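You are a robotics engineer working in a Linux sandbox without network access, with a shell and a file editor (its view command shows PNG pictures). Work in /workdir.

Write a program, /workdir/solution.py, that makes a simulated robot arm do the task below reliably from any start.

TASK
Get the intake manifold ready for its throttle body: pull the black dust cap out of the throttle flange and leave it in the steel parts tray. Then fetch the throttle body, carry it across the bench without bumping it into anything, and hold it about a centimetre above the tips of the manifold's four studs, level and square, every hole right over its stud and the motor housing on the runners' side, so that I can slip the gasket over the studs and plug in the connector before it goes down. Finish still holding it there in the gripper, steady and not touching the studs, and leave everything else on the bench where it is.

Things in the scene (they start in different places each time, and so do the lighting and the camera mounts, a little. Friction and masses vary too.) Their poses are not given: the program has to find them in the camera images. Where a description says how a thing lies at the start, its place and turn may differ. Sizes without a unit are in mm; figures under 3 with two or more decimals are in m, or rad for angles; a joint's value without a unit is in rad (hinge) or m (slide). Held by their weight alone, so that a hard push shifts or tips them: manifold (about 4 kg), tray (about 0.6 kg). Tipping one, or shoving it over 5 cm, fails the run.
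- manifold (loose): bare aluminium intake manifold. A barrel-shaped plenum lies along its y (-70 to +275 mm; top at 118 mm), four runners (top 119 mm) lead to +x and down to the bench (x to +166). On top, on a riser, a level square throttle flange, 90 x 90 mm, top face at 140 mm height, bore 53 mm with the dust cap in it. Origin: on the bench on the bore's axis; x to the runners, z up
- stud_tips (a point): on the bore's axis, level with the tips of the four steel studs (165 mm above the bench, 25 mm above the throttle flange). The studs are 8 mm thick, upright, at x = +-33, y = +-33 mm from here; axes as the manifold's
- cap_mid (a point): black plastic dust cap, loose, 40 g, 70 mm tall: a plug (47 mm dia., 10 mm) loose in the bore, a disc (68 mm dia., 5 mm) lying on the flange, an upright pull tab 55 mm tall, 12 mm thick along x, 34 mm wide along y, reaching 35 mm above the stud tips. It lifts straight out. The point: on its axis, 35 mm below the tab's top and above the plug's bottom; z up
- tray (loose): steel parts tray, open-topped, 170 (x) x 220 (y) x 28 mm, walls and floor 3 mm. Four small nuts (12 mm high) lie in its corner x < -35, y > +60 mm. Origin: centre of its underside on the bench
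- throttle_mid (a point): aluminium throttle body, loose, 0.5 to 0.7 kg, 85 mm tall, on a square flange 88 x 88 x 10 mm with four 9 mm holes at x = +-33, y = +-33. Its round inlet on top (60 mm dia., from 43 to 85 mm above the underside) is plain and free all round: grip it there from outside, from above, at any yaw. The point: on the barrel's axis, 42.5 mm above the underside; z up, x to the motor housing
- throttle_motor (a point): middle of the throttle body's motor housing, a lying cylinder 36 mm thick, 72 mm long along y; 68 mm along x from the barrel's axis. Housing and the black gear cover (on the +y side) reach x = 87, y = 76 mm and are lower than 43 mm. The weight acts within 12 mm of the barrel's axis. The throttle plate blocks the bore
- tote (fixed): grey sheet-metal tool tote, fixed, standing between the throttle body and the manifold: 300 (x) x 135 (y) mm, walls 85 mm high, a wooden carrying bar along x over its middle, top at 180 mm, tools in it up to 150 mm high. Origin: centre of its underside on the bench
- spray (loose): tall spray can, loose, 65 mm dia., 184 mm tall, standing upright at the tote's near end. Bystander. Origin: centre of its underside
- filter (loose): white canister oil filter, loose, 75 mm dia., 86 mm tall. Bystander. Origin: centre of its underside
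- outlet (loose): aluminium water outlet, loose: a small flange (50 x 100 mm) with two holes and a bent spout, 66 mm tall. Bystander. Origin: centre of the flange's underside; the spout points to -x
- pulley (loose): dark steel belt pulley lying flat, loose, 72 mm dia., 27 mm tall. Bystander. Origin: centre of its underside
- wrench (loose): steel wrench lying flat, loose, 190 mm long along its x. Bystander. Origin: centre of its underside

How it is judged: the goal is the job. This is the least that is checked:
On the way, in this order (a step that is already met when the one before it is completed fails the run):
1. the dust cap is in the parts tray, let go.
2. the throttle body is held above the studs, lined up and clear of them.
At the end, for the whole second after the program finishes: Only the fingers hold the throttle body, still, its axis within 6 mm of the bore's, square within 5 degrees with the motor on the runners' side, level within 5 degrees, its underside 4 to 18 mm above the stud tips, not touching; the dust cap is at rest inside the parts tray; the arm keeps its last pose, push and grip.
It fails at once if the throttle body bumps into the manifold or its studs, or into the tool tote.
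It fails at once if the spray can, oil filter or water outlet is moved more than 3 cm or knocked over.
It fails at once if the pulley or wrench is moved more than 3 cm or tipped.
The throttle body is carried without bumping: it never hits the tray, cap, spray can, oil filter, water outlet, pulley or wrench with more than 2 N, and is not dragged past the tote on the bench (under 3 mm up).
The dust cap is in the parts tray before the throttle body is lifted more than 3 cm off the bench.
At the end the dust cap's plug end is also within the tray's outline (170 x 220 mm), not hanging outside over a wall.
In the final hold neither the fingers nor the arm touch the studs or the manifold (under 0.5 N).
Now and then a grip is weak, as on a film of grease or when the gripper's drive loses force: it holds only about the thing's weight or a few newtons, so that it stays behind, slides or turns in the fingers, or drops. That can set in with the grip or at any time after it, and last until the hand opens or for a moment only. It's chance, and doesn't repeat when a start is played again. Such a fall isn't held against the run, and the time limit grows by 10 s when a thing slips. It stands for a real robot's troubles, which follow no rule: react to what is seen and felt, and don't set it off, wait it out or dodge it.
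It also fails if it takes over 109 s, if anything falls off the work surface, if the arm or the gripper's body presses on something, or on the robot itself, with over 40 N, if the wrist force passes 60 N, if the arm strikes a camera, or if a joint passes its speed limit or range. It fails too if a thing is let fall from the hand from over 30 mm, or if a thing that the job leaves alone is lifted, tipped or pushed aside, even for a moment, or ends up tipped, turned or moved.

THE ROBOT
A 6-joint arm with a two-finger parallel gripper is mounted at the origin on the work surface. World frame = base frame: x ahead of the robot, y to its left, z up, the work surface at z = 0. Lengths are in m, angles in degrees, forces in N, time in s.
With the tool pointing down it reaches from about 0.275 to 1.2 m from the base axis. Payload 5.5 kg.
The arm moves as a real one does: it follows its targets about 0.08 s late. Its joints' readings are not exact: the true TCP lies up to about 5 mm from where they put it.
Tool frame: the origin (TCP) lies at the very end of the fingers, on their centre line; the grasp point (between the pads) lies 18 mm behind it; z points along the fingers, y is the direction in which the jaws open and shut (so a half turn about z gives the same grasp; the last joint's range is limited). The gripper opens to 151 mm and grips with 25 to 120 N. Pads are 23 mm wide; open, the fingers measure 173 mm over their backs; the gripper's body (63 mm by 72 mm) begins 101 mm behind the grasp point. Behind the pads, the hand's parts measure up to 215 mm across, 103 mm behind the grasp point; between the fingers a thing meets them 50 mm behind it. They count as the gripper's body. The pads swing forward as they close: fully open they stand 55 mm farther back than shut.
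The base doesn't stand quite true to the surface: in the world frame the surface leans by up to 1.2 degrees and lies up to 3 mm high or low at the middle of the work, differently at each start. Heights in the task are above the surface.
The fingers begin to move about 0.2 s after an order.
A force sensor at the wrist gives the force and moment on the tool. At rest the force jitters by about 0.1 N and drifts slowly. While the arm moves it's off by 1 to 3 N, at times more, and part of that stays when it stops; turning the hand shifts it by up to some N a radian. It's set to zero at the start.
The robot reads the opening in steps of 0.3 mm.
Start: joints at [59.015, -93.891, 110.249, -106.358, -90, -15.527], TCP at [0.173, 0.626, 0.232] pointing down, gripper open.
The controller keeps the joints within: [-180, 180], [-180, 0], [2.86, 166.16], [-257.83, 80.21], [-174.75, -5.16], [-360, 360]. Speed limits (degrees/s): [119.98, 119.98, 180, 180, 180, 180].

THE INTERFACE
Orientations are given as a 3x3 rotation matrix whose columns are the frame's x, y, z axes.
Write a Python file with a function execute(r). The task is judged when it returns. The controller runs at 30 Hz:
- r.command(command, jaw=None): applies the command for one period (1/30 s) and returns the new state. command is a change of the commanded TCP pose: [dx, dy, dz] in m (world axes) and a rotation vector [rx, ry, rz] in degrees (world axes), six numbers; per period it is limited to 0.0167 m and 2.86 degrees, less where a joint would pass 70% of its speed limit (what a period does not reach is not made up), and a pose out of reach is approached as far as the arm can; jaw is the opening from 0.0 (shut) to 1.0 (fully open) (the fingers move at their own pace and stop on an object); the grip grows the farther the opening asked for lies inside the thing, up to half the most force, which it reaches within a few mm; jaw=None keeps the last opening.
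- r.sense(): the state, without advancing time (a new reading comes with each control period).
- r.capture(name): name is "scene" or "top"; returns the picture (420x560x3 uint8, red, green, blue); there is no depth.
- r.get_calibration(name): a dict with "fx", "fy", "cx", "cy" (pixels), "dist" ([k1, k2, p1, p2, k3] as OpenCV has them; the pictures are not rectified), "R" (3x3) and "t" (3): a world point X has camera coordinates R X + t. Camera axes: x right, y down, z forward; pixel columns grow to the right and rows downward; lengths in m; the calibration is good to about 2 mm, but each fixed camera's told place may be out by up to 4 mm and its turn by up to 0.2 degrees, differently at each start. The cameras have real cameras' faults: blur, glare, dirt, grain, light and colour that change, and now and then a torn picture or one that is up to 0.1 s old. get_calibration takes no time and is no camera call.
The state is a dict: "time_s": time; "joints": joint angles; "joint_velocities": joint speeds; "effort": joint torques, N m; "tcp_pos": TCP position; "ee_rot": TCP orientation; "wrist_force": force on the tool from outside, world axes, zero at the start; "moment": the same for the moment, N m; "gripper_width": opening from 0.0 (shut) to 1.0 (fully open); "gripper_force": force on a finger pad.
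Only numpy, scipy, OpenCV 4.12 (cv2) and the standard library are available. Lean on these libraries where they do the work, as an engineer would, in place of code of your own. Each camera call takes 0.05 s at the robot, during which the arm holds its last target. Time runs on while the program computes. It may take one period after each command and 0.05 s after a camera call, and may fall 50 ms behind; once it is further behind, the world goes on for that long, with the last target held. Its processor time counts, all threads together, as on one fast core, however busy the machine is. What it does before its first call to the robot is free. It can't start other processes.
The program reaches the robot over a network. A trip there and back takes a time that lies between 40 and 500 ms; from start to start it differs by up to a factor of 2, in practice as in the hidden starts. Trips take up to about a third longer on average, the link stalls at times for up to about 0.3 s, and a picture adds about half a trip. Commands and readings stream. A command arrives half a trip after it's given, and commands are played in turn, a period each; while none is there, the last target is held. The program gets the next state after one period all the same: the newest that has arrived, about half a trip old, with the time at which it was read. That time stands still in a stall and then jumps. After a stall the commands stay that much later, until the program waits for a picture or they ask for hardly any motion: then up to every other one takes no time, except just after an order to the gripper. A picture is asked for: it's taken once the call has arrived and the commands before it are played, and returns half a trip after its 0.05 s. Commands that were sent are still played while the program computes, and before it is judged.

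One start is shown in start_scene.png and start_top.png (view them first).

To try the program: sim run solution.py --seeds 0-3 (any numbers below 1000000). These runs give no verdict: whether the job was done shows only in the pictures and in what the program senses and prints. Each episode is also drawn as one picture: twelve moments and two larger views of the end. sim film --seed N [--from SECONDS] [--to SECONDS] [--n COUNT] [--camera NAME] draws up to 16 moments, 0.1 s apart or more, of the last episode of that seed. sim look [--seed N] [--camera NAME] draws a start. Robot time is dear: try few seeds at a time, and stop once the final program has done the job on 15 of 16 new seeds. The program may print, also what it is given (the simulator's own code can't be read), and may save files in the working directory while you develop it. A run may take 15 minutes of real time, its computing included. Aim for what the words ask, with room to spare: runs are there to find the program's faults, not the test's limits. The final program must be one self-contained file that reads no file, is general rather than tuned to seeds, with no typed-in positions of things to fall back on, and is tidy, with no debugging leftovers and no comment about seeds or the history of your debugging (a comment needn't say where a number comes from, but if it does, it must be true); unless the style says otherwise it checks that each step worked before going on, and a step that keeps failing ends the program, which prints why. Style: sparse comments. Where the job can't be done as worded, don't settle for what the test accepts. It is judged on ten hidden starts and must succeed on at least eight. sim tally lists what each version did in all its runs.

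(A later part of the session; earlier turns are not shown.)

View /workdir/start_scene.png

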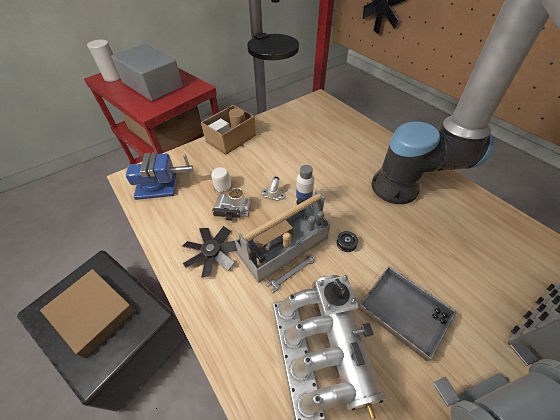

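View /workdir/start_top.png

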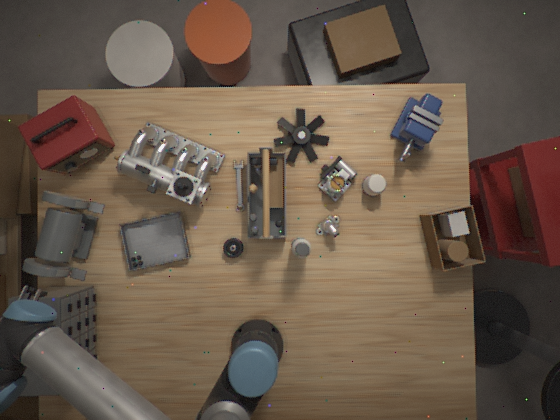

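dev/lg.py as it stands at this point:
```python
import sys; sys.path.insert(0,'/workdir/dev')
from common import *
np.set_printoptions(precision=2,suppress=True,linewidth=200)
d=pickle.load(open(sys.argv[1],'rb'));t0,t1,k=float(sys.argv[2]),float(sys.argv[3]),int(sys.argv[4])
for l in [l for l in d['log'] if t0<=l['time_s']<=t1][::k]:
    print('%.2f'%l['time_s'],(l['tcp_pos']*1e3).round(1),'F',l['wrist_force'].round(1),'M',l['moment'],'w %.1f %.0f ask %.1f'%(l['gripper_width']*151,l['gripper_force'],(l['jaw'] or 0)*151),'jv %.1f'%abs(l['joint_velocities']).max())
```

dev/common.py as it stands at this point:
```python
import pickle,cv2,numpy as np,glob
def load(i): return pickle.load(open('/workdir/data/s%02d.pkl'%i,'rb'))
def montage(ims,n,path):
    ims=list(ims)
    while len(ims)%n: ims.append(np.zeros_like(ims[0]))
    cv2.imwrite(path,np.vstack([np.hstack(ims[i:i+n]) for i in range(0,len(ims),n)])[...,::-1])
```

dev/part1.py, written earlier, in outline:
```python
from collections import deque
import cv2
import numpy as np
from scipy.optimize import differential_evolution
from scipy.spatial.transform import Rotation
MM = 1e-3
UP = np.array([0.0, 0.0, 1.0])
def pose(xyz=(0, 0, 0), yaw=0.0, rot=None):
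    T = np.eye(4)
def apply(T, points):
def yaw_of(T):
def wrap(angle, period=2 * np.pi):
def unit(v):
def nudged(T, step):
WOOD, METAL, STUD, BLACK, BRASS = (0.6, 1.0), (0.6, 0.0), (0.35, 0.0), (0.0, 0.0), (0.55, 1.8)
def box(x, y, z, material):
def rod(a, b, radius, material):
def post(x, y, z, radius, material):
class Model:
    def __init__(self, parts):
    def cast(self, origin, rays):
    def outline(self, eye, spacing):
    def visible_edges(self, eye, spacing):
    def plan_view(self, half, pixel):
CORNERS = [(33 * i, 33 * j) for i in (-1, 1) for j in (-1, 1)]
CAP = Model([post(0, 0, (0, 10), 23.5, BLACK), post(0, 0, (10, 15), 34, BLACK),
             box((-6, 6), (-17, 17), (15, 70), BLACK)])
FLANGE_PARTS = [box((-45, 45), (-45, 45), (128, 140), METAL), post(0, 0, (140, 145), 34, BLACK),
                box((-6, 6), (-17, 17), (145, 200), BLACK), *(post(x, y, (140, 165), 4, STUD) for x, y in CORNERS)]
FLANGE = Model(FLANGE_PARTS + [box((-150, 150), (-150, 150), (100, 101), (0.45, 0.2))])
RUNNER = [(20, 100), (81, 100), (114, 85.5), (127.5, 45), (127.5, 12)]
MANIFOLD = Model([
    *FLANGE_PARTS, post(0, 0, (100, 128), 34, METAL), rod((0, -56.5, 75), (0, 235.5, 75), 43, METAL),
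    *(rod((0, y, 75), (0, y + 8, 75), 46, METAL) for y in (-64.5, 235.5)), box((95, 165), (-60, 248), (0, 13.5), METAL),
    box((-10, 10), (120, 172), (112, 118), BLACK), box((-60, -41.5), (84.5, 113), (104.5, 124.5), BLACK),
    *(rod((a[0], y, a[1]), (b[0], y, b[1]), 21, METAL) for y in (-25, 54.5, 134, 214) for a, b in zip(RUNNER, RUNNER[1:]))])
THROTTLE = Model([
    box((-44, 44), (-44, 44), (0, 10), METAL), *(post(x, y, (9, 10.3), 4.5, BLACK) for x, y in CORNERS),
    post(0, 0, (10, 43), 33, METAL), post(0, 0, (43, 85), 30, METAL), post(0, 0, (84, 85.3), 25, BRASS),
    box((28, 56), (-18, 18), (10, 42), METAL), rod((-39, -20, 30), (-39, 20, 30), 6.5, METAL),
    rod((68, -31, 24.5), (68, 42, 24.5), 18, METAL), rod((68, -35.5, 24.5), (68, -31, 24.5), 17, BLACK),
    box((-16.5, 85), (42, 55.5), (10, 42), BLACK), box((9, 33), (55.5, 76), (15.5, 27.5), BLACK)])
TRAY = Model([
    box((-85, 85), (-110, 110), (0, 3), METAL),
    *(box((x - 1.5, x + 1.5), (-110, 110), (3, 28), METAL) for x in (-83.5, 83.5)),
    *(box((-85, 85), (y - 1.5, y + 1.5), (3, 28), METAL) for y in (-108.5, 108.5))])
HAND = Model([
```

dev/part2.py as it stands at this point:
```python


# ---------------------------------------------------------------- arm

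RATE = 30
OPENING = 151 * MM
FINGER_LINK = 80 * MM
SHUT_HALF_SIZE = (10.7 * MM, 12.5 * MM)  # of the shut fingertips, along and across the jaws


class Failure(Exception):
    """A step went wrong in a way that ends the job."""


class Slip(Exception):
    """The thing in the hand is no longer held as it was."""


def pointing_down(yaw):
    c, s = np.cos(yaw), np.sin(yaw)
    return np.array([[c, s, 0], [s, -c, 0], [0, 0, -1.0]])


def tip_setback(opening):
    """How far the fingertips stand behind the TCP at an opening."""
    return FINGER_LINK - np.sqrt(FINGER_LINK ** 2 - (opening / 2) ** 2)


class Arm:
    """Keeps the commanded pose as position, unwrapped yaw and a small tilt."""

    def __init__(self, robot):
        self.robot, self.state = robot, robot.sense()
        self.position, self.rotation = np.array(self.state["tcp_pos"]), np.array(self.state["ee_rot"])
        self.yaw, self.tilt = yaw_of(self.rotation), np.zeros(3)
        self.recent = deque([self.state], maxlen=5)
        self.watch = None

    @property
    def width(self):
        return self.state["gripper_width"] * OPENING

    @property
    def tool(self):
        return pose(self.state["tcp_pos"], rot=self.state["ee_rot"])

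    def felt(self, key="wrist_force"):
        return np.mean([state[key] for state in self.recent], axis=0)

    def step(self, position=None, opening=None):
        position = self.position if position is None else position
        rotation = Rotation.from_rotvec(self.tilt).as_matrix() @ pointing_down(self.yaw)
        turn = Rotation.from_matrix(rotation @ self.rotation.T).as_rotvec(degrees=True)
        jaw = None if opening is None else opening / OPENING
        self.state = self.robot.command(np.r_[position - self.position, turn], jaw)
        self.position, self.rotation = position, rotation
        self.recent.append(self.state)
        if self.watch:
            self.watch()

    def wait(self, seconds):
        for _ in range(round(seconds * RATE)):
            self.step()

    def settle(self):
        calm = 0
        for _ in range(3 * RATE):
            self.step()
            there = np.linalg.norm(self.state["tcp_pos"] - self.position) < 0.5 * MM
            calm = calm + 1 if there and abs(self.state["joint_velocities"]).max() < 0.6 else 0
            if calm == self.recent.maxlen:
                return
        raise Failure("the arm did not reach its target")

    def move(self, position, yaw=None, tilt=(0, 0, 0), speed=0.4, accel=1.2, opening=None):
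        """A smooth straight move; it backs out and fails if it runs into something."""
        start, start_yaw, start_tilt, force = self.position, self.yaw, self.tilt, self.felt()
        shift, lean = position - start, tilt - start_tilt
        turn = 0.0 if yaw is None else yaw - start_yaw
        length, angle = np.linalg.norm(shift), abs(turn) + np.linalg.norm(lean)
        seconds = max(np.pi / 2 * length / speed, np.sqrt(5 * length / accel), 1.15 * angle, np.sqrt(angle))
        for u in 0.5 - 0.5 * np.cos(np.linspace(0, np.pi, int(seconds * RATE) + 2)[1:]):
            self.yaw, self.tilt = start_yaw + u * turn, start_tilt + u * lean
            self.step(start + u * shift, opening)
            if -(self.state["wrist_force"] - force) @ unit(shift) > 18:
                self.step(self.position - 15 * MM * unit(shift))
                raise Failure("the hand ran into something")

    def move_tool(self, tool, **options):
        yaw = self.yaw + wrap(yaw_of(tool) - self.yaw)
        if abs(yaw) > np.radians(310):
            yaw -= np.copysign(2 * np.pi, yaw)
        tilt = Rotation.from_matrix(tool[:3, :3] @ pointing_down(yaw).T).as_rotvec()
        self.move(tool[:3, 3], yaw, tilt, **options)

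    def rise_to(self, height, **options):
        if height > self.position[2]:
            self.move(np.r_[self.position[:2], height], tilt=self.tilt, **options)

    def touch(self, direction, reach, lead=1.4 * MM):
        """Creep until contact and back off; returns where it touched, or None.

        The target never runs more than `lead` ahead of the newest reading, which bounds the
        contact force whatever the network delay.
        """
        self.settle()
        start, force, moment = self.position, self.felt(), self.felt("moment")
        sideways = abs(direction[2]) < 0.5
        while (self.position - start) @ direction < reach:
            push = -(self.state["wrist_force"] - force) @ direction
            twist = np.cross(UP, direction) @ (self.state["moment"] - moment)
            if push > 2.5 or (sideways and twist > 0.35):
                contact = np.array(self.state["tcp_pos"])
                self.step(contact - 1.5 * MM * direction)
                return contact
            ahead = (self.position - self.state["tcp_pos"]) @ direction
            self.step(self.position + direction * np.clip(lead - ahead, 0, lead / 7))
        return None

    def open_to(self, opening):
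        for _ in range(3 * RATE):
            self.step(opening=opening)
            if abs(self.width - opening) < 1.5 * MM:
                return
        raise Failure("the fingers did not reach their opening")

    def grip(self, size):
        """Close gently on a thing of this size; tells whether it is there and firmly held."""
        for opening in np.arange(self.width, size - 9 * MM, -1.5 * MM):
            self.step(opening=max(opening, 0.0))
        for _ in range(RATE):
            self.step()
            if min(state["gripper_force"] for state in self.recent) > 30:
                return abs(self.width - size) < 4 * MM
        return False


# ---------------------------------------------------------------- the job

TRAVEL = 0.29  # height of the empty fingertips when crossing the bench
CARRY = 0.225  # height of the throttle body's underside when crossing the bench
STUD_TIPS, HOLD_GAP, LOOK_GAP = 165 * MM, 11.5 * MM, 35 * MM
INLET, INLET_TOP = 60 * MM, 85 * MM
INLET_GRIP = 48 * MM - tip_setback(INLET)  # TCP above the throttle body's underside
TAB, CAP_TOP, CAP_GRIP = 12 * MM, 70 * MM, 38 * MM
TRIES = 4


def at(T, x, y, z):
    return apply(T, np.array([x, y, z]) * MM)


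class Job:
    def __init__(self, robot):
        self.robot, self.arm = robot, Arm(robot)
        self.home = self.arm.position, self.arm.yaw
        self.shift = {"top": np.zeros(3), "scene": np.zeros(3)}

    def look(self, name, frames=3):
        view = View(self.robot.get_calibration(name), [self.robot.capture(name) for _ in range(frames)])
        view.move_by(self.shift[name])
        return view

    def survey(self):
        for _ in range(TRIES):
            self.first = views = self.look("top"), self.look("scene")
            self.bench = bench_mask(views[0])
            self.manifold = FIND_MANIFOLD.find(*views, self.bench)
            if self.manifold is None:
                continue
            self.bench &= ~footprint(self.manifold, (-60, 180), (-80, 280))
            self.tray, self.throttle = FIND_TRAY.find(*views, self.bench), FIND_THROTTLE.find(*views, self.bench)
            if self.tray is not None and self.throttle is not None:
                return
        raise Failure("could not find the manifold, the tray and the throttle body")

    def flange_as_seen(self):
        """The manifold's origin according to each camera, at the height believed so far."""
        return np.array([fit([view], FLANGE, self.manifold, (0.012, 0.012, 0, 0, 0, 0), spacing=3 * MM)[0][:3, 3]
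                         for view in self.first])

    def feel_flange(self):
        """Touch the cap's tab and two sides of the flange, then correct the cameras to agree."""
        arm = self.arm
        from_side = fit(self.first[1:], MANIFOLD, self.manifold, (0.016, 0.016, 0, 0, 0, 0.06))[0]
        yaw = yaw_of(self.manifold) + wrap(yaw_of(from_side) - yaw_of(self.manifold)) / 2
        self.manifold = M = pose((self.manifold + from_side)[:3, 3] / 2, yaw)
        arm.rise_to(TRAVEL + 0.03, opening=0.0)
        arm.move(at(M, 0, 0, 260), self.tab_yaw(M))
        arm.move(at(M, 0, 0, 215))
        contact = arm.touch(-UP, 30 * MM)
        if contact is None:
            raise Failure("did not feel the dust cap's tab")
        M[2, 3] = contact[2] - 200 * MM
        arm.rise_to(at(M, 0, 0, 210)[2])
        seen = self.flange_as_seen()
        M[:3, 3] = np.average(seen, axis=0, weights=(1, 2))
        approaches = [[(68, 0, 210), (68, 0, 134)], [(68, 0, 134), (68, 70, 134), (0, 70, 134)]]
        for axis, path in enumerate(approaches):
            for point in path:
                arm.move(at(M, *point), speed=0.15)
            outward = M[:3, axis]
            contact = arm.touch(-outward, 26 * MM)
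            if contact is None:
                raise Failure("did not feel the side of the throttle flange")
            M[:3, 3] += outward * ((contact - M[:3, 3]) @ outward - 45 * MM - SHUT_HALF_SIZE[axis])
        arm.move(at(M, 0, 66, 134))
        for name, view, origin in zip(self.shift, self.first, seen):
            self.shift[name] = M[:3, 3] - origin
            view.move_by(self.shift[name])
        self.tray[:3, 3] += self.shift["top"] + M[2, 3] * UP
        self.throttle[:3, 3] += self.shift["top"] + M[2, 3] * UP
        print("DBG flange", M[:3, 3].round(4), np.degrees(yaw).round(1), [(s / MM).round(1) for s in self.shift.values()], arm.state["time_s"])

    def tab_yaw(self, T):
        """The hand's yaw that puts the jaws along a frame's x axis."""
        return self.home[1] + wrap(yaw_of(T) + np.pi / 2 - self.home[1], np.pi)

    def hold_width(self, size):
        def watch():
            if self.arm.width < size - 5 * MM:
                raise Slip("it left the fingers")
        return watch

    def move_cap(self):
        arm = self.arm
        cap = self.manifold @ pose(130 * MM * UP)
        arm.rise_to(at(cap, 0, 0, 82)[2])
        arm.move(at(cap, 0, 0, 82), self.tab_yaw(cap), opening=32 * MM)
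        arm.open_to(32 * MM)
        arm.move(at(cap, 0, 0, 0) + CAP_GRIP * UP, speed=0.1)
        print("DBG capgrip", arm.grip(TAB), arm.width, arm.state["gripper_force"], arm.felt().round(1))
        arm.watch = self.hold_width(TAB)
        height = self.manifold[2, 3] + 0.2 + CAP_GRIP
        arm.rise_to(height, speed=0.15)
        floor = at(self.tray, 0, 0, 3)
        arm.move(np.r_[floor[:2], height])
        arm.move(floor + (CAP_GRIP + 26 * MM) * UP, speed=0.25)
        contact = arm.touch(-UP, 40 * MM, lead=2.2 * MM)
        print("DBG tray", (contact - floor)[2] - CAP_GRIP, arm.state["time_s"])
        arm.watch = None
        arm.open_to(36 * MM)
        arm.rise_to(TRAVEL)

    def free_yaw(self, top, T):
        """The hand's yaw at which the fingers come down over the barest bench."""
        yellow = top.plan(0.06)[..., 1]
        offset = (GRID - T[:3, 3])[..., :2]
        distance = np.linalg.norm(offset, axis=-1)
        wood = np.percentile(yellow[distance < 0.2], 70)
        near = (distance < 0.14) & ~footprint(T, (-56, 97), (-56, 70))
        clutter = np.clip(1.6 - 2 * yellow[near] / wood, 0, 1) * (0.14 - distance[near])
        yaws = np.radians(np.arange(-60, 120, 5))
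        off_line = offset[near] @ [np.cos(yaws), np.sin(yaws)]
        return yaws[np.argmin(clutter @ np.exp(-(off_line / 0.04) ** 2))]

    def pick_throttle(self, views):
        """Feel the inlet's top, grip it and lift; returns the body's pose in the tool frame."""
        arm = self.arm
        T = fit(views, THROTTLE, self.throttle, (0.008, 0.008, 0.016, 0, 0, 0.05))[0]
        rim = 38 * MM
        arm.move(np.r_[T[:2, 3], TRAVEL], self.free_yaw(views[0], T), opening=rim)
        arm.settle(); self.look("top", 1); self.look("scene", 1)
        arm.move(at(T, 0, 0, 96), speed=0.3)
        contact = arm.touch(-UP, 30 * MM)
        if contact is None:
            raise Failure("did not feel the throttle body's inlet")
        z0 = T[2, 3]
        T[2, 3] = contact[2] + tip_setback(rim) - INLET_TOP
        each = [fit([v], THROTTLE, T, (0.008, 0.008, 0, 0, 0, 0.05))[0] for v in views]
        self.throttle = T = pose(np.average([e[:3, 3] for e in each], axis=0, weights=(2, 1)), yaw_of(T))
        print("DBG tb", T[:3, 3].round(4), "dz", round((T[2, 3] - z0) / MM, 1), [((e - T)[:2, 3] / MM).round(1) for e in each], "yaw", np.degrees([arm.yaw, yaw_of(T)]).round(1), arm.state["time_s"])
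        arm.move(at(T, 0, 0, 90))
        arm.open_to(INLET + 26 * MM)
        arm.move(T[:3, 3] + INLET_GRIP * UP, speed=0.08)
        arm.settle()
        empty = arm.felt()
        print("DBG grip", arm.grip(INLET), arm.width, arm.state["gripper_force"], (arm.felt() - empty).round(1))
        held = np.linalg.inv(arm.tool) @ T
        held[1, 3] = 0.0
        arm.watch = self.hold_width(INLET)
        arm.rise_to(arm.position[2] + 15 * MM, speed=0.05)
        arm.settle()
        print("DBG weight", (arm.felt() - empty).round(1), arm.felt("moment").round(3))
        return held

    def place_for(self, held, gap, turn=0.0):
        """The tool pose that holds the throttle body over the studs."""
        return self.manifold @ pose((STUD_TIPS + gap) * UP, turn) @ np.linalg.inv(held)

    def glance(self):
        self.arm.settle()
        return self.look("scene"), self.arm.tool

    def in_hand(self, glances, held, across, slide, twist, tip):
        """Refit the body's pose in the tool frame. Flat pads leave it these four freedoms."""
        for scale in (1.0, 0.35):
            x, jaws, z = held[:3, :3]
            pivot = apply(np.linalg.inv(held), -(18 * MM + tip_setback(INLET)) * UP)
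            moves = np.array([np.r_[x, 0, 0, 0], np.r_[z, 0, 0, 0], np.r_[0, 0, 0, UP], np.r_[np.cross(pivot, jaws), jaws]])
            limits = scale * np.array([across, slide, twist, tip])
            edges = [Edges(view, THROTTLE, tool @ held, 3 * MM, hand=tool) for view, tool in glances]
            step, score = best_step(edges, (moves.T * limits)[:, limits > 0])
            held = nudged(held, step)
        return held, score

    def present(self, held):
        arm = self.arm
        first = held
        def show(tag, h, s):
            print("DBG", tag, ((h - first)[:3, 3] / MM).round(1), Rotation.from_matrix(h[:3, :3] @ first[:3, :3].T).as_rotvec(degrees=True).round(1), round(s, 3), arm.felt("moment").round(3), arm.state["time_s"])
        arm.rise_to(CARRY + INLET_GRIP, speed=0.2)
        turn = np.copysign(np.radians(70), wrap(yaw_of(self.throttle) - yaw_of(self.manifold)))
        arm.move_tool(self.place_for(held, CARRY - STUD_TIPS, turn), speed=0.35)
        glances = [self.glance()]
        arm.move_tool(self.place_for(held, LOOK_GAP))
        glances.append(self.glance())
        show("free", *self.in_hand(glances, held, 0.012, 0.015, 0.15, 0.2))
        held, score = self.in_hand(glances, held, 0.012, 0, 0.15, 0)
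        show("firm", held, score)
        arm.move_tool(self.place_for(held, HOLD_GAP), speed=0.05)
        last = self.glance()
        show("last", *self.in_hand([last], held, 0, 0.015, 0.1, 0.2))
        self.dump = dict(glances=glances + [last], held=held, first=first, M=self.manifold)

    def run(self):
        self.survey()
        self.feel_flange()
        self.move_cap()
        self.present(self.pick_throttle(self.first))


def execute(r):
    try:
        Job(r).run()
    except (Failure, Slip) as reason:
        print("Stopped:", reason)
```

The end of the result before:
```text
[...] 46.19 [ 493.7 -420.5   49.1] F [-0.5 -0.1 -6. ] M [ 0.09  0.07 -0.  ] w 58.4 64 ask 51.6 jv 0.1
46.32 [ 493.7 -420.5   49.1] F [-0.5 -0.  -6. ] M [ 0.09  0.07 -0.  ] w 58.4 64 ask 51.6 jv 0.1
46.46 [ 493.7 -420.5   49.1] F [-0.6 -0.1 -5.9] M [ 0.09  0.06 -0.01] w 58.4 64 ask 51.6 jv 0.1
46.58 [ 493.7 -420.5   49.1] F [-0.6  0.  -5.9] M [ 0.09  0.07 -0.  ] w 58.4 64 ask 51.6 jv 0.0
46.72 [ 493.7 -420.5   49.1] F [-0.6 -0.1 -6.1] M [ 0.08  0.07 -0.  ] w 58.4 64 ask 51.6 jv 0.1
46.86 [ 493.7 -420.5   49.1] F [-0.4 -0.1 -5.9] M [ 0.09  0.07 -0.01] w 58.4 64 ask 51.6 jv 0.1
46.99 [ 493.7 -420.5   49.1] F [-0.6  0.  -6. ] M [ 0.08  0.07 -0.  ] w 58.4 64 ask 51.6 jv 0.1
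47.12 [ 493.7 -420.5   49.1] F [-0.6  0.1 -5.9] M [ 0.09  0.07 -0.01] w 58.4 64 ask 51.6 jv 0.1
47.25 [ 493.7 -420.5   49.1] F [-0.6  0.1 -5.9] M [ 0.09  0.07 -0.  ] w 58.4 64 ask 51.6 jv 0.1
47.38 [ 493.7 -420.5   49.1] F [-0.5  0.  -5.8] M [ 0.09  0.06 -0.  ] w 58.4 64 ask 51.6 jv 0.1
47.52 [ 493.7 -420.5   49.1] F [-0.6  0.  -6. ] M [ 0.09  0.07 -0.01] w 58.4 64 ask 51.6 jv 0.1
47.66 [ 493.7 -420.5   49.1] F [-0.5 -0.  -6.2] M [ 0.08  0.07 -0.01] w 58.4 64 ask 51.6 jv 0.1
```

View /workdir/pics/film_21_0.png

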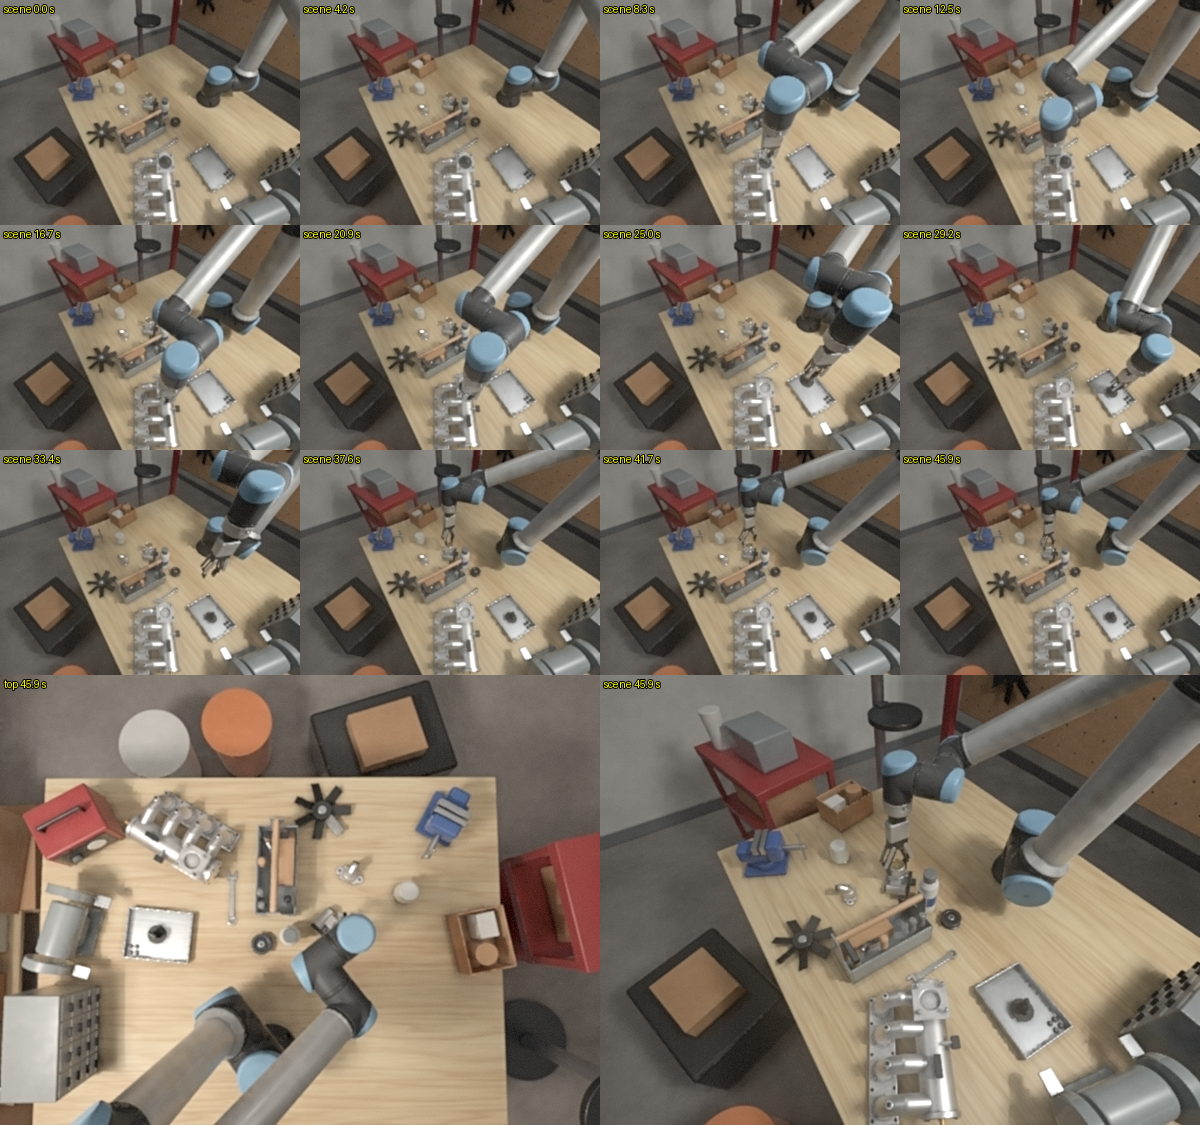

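```bash
cd /workdir; python3 - <<'E'
s=open('dev/part2.py').read()
s=s.replace('''            if -(self.state["wrist_force"] - force) @ unit(shift) > 18:
                self.step(self.position - 15 * MM * unit(shift))
                raise Failure("the hand ran into something")''','''            if -self.state["wrist_force"] @ unit(shift) > 20 and u * length > 2 * MM:
                self.step(self.position + np.clip(self.state["tcp_pos"] - self.position, -9 * MM, 9 * MM))
                raise Failure("the hand ran into something")''')
s=s.replace("start, start_yaw, start_tilt, force = self.position, self.yaw, self.tilt, self.felt()","start, start_yaw, start_tilt = self.position, self.yaw, self.tilt")
s=s.replace("- self.position) < 0.5 * MM","- self.position) < 1.5 * MM")
s=s.replace("ahead = (self.position - self.state[\"tcp_pos\"]) @ direction","ahead = (self.position - self.state[\"tcp_pos\"] + sag) @ direction")
s=s.replace("        sideways = abs(","        sag = self.state[\"tcp_pos\"] - start\n        sideways = abs(").replace("self.step(contact - 1.5 * MM * direction)","self.step(contact - sag - 1.5 * MM * direction)")
open('dev/part2.py','w').write(s)
E
cat dev/part1.py dev/part2.py dev/logwrap.py > dev/e1.py; sim run dev/e1.py --seeds 0-3
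```

```text
seed 0: ran (56.35 s, 3.02 s of it while the program computed)
  peaks (forces smoothed over 0.04 s; joint_speed as a share of its limit): {'wrist_N': 25.64, 'joint_speed': 0.49}
  printed:
    DBG flange [0.6335 0.2373 0.0037] -31.2 [array([-7.6, -5. ,  0. ]), array([ 1.8, -0.7,  0. ])] 20.5
    DBG capgrip True 0.009595709549071617 59.669463035897934 [-0.2 -0.4  5. ]
    DBG tray 0.002385588835572293 30.575
    DBG tb [ 0.4069 -0.2385 -0.0015] dz -3.4 [array([0.6, 0.6]), array([-1.1, -1.2])] yaw [85.  47.9] 40.4917
    DBG grip True 0.058352287798408495 61.408643536269665 [-1.   3.2 12.6]
    DBG weight [-0.1  0.1 -6.7] [-0.018  0.073 -0.001]
    DBG free [ 5.8  0.  -0.3] [-0.1  2.1 -0.7] 0.171 [ 0.013  0.076 -0.009] 52.025
    DBG firm [4. 0. 0.] [-0.   0.  -0.7] 0.186 [ 0.013  0.076 -0.009] 52.025
    DBG last [2.8 0.  1.6] [ 0.  -1.   0.3] 0.172 [ 0.015  0.081 -0.005] 54.0833
    data/r_215509597.pkl
seed 1: ran (59.83 s, 2.58 s of it while the program computed)
  peaks (forces smoothed over 0.04 s; joint_speed as a share of its limit): {'wrist_N': 26.7, 'joint_speed': 0.56}
  printed:
    DBG flange [ 0.5442  0.2148 -0.0038] -4.2 [array([ 2.5, -7.2,  0. ]), array([-2.8, -1.6,  0. ])] 26.5167
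    DBG capgrip True 0.009595709549071617 59.80078364198562 [-0.2  0.1  7.1]
    DBG tray 0.004102582332293873 36.7833
    DBG tb [ 0.4576 -0.2435 -0.0014] dz -2.1 [array([-0.4,  0.7]), array([ 0.9, -1.4])] yaw [ 110.  -173.6] 47.8
    DBG grip True 0.05861163129973475 62.307953238487244 [-1.7  4.4 15.9]
    DBG weight [ 0.8 -0.3 -2. ] [-0.088 -0.176 -0.003]
    Stopped: Slip('it left the fingers')
    data/r_215509643.pkl
seed 2: ran (57.66 s, 2.73 s of it while the program computed)
  peaks (forces smoothed over 0.04 s; joint_speed as a share of its limit): {'wrist_N': 32.92, 'joint_speed': 0.46}
  printed:
    DBG flange [0.6209 0.1748 0.0009] -28.7 [array([-8.2, -3.1,  0. ]), array([-0.6, -6.4,  0. ])] 22.525
    DBG capgrip True 0.009595709549071617 59.69218969345093 [-0.7 -0.8  5.2]
    DBG tray 0.0014988722927919557 32.4667
    DBG tb [ 0.4938 -0.4212 -0.0075] dz 7.6 [array([-1.1, -1.9]), array([2.2, 3.8])] yaw [-10.  -45.5] 41.125
    DBG grip True 0.05861163129973475 61.335226222872734 [-1.2  2.5 10.5]
    DBG weight [ 0.   0.4 -5.9] [ 0.094  0.072 -0.005]
    DBG free [-0.4  0.   1. ] [-0.  -0.1  0.2] 0.159 [ 0.048  0.069 -0.008] 53.1333
    DBG firm [0. 0. 0.] [0. 0. 0.] 0.157 [ 0.048  0.069 -0.008] 53.1333
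    DBG last [-0.4  0.   2.6] [ 0.  -0.3 -0.1] 0.17 [ 0.045  0.071 -0.006] 55.3
    data/r_215509652.pkl
seed 3: ran (67.14 s, 2.68 s of it while the program computed)
  peaks (forces smoothed over 0.04 s; joint_speed as a share of its limit): {'wrist_N': 26.45, 'joint_speed': 0.42}
  printed:
    DBG flange [ 0.6137  0.1014 -0.0016] -14.9 [array([-3.4, -0.3,  0. ]), array([-2.1, -2.3,  0. ])] 27.1083
    DBG capgrip True 0.009595709549071617 60.0200809026137 [-1.4  0.1  6.1]
    DBG tray -0.0005499397304697118 38.5083
    DBG tb [ 0.5425 -0.3588 -0.0054] dz 1.3 [array([-0.1, -0.5]), array([0.1, 1. ])] yaw [115.   30.4] 49.475
    DBG grip True 0.05861163129973475 61.70850031077862 [-3.8  1.2  9.9]
    DBG weight [ 0.3  0.2 -6.1] [-0.028  0.015 -0.001]
    DBG free [4.5 0.  1.9] [0.  0.3 0.9] 0.236 [-0.002  0.044 -0.   ] 61.7083
    DBG firm [4.8 0.  0. ] [ 0.  -0.   1.3] 0.233 [-0.002  0.044 -0.   ] 61.7083
    DBG last [6.8 0.  2. ] [0.  1.7 1.9] 0.208 [-0.002  0.044  0.001] 64.3667
    data/r_215509628.pkl
seed 0 drawn, picture: /workdir/pics/film_25_0.png
seed 1 drawn, picture: /workdir/pics/film_25_1.png
seed 2 drawn, picture: /workdir/pics/film_25_2.png
seed 3 drawn, picture: /workdir/pics/film_25_3.png
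4 run
```

```bash
cd /workdir; python3 dev/lg.py data/r_215509643.pkl 51 55 2; cat > dev/ih.py <<'E'
import sys; sys.path.insert(0,'/workdir/dev')
from common import *
from part1 import *
def mkview(v):
    o=View.__new__(View);o.__dict__.update(v);return o
def overlay(v,im,model,T,hand=None,half=45,sc=6):
    eye=apply(np.linalg.inv(T),v.eye);P=model.visible_edges(eye,.004)[0]
    if hand is not None:
        e=apply(np.linalg.inv(hand),v.eye);rays=apply(np.linalg.inv(hand)@T,P)-e;P=P[HAND.cast(e,unit(rays))[0]>np.linalg.norm(rays,axis=1)]
    c=v.project(apply(T,np.array([0,0,.04]))).round().astype(int)
    im=cv2.resize(cv2.getRectSubPix(im,(2*half+1,)*2,tuple(map(float,c))),None,fx=sc,fy=sc,interpolation=cv2.INTER_CUBIC)
    for p in (v.project(apply(T,P))-c+half+.5)*sc-.5: cv2.circle(im,tuple(p.round().astype(int)),1,(255,0,0),-1)
    return im
if __name__=='__main__':
  o=[]
  for f in sys.argv[1:]:
    d=pickle.load(open(f,'rb'));D=d['dump'];P=[p[1] for p in d['pics'] if p[0]=='scene'][-9:]
    for k,(v,t) in enumerate(D['glances']): o.append(overlay(mkview(v),np.median(P[3*k:3*k+3],0).astype(np.uint8),THROTTLE,t@D['held'],t))
  montage(o,3,'/tmp/a.png')
E
python3 dev/ih.py data/r_215509597.pkl data/r_215509652.pkl data/r_215509628.pkl
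```

View /tmp/a.png

View /workdir/pics/film_25_1.png

```text
51.01 [ 457.6 -243.5   40.8] F [0.4 0.3 0.3] M [ 0.04  0.01 -0.01] w 70.3 0 ask 51.6 jv 0.1
51.08 [ 457.6 -243.5   40.8] F [0.2 0.4 0.5] M [ 0.03  0.01 -0.  ] w 67.2 0 ask 51.6 jv 0.1
51.14 [ 457.6 -243.4   40.8] F [0.2 0.3 0.3] M [0.04 0.02 0.  ] w 64.1 0 ask 51.6 jv 0.1
51.20 [ 457.8 -243.5   40.9] F [5.1 3.2 4.4] M [ 0.94 -1.93 -0.01] w 61.7 3 ask 51.6 jv 0.5
51.27 [ 458.1 -243.7   41.3] F [-2.1  7.6 20.7] M [ 2.21  1.87 -0.17] w 59.1 41 ask 51.6 jv 0.6
51.34 [ 458.2 -244.    41.5] F [-0.7  4.3 14.6] M [ 1.34  1.05 -0.15] w 58.6 61 ask 51.6 jv 0.1
51.41 [ 458.2 -244.    41.5] F [-4.1 -1.4  8.4] M [-0.81  2.5  -0.02] w 58.6 62 ask 51.6 jv 0.6
51.48 [ 457.9 -244.    41.3] F [-1.3 -1.3  1.7] M [-0.61  0.95 -0.  ] w 58.9 48 ask 51.6 jv 0.5
51.54 [ 457.8 -243.8   41.1] F [ 0.4 -0.8  2.4] M [-0.48  0.26 -0.  ] w 59.4 24 ask 51.6 jv 0.2
51.61 [ 457.8 -243.7   41. ] F [ 0.5 -0.7  2.1] M [-0.45  0.24 -0.01] w 59.4 23 ask 51.6 jv 0.1
51.67 [ 457.8 -243.7   41. ] F [ 0.4 -0.8  2.5] M [-0.43  0.23 -0.  ] w 59.4 23 ask 51.6 jv 0.1
51.74 [ 457.7 -243.7   41.1] F [ 0.3 -0.6 -0.3] M [-0.38  0.21  0.01] w 59.4 23 ask 51.6 jv 1.3
51.81 [ 457.4 -243.4   41.8] F [ 0.3  0.3 -2.5] M [-0.13  0.17 -0.01] w 59.4 22 ask 51.6 jv 3.3
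51.88 [ 457.4 -243.2   43.7] F [ 0.6  0.4 -1.7] M [-0.03  0.19 -0.  ] w 59.4 22 ask 51.6 jv 5.2
51.94 [ 457.4 -243.3   46.4] F [ 0.1  0.4 -1.9] M [ 0.01  0.13 -0.01] w 59.4 20 ask 51.6 jv 6.3
52.01 [ 457.5 -243.3   49.5] F [ 0.3  0.1 -1.2] M [0.02 0.06 0.  ] w 59.4 19 ask 51.6 jv 6.2
52.08 [ 457.6 -243.4   52.4] F [ 0.5  0.2 -1.3] M [ 0.06 -0.01 -0.01] w 59.4 17 ask 51.6 jv 5.0
52.12 [ 457.6 -243.4   54. ] F [ 0.7  0.5 -1. ] M [ 0.08 -0.04 -0.01] w 59.4 19 ask 51.6 jv 3.7
52.21 [ 457.6 -243.4   55.5] F [ 0.7  0.4 -1.4] M [ 0.06 -0.04  0.  ] w 59.1 23 ask 51.6 jv 1.1
52.27 [ 457.6 -243.4   55.7] F [ 0.9  0.  -1.7] M [-0.06 -0.14 -0.  ] w 59.1 23 ask 51.6 jv 0.3
52.34 [ 457.6 -243.4   55.7] F [ 1.2 -0.  -1.6] M [-0.13 -0.23 -0.  ] w 59.1 23 ask 51.6 jv 0.1
52.41 [ 457.6 -243.4   55.7] F [ 1.1 -0.1 -1.6] M [-0.13 -0.23 -0.  ] w 59.1 23 ask 51.6 jv 0.1
52.48 [ 457.6 -243.4   55.7] F [ 1.2 -0.2 -1.4] M [-0.12 -0.22 -0.01] w 59.1 23 ask 51.6 jv 0.1
52.54 [ 457.6 -243.4   55.7] F [ 1.2 -0.2 -1.3] M [-0.11 -0.22 -0.  ] w 59.1 23 ask 51.6 jv 0.1
52.61 [ 457.6 -243.4   55.7] F [ 1.1 -0.1 -1.3] M [-0.12 -0.21 -0.01] w 59.1 23 ask 51.6 jv 0.1
52.67 [ 457.6 -243.4   55.8] F [ 1.3 -0.3 -1.7] M [-0.15 -0.23 -0.01] w 59.1 23 ask 51.6 jv 0.4
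52.74 [ 457.5 -243.3   56.3] F [ 1.   0.6 -2.3] M [ 0.07 -0.23 -0.01] w 59.1 23 ask 51.6 jv 2.6
52.81 [ 457.4 -243.2   58.3] F [ 1.4  0.4 -2.3] M [ 0.14 -0.27 -0.01] w 59.1 23 ask 51.6 jv 5.9
52.88 [ 457.4 -243.2   61.9] F [ 1.   1.4 -2.2] M [ 0.17 -0.32 -0.01] w 58.9 23 ask 51.6 jv 9.2
52.94 [ 457.4 -243.2   67.1] F [ 1.7  1.  -2.3] M [ 0.17 -0.39 -0.01] w 58.6 23 ask 51.6 jv 12.1
53.00 [ 457.5 -243.2   72.8] F [-1.7 -0.1 -1.7] M [-0.15  0.43 -0.01] w 58.4 23 ask 51.6 jv 14.5
53.08 [ 457.3 -243.3   81.8] F [-0.4  0.6 -0.6] M [ 0.01  0.02 -0.01] w 52.1 0 ask 51.6 jv 17.4
53.14 [ 457.5 -243.4   91.2] F [0.2 1.  0. ] M [ 0.03  0.01 -0.  ] w 51.6 0 ask 51.6 jv 19.6
53.21 [ 457.6 -243.4  101.7] F [ 0.5  0.5 -0.1] M [ 0.02  0.02 -0.01] w 51.6 0 ask 51.6 jv 21.4
53.26 [ 457.6 -243.4  110.1] F [ 0.7  0.  -0.2] M [ 0.03  0.02 -0.  ] w 51.6 0 ask 51.6 jv 22.4
53.34 [ 457.6 -243.4  125.2] F [0.1 0.3 0.7] M [0.1  0.11 0.  ] w 51.6 0 ask 51.6 jv 22.8
53.40 [ 458.  -243.9  133.6] F [-0.1 -0.1  3.2] M [-0.03 -0.03 -0.01] w 51.6 0 ask 51.6 jv 11.0
53.47 [ 457.8 -243.7  139. ] F [-0.1  0.4 -0.9] M [ 0.04  0.04 -0.01] w 51.6 0 ask 51.6 jv 12.3
53.53 [ 457.5 -243.3  146.5] F [ 0.4  0.9 -1.6] M [ 0.04  0.03 -0.01] w 51.6 0 ask 51.6 jv 18.8
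53.61 [ 457.4 -243.2  160.1] F [ 0.6  0.  -1.2] M [ 0.03  0.02 -0.01] w 51.6 0 ask 51.6 jv 26.3
53.67 [ 457.4 -243.2  176.2] F [ 1.   0.3 -0.3] M [ 0.02  0.02 -0.01] w 51.6 0 ask 51.6 jv 31.3
53.73 [ 457.5 -243.3  190.3] F [ 0.5  0.9 -0.7] M [ 0.02  0.02 -0.01] w 51.6 0 ask 51.6 jv 33.9
53.81 [ 457.6 -243.4  215.9] F [ 0.2  0.5 -0.9] M [ 0.02  0.01 -0.01] w 51.6 0 ask 51.6 jv 35.8
53.88 [ 457.7 -243.5  237.3] F [ 1.  -0.5  0.2] M [ 0.02  0.01 -0.  ] w 51.6 0 ask 51.6 jv 35.0
53.93 [ 457.8 -243.6  255.6] F [ 0.5 -0.1  0.8] M [ 0.03  0.01 -0.01] w 51.6 0 ask 51.6 jv 33.1
54.01 [ 457.9 -243.7  277.4] F [0.1 0.5 1.3] M [ 0.03  0.02 -0.  ] w 51.6 0 ask 51.6 jv 28.6
54.08 [ 457.9 -243.7  293.9] F [ 0.4 -0.2  1.4] M [ 0.04  0.03 -0.  ] w 51.6 0 ask 51.6 jv 23.1
54.14 [ 457.9 -243.8  306.8] F [ 0.1 -0.2  1.9] M [ 0.04  0.03 -0.01] w 51.6 0 ask 51.6 jv 16.8
54.21 [ 457.9 -243.8  315.5] F [0.2 0.8 2.5] M [0.04 0.03 0.  ] w 51.6 0 ask 51.6 jv 9.7
54.27 [ 457.9 -243.7  319.5] F [0.4 0.5 1.6] M [ 0.01  0.01 -0.01] w 51.6 0 ask 51.6 jv 3.1
54.34 [ 457.6 -243.   320.2] F [0.5 0.1 0.6] M [-0.05  0.01 -0.  ] w 51.6 0 ask 51.6 jv 1.6
54.41 [ 456.9 -241.1  320.1] F [ 0.7 -0.7  0.3] M [-0.07 -0.   -0.  ] w 51.6 0 ask 51.6 jv 3.4
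54.48 [ 455.8 -237.8  320. ] F [1.  0.  0.2] M [-0.07 -0.01 -0.01] w 51.6 0 ask 51.6 jv 5.4
54.54 [ 454.2 -233.1  320. ] F [ 0.5 -0.4  0.3] M [-0.07 -0.01 -0.01] w 51.6 0 ask 51.6 jv 7.6
54.61 [ 452.2 -227.   319.9] F [ 0.2 -0.7 -0. ] M [-0.06 -0.01 -0.01] w 51.6 0 ask 51.6 jv 9.6
54.67 [ 449.8 -219.4  320. ] F [ 0.4 -0.4  0.1] M [-0.07 -0.01 -0.01] w 51.6 0 ask 51.6 jv 11.8
54.73 [ 447.3 -211.7  320. ] F [ 0.6 -0.7  0.2] M [-0.08 -0.01 -0.  ] w 51.6 0 ask 51.6 jv 13.8
54.81 [ 443.5 -200.2  320. ] F [ 0.4 -0.3  0.8] M [-0.06 -0.   -0.01] w 51.6 0 ask 51.6 jv 16.4
54.87 [ 440.2 -190.1  320. ] F [ 0.7 -0.8 -0.1] M [-0.06 -0.01 -0.  ] w 51.6 0 ask 51.6 jv 18.5
54.94 [ 435.5 -175.6  320. ] F [ 0.6 -1.   0.1] M [-0.07 -0.01 -0.01] w 51.6 0 ask 51.6 jv 21.4
```

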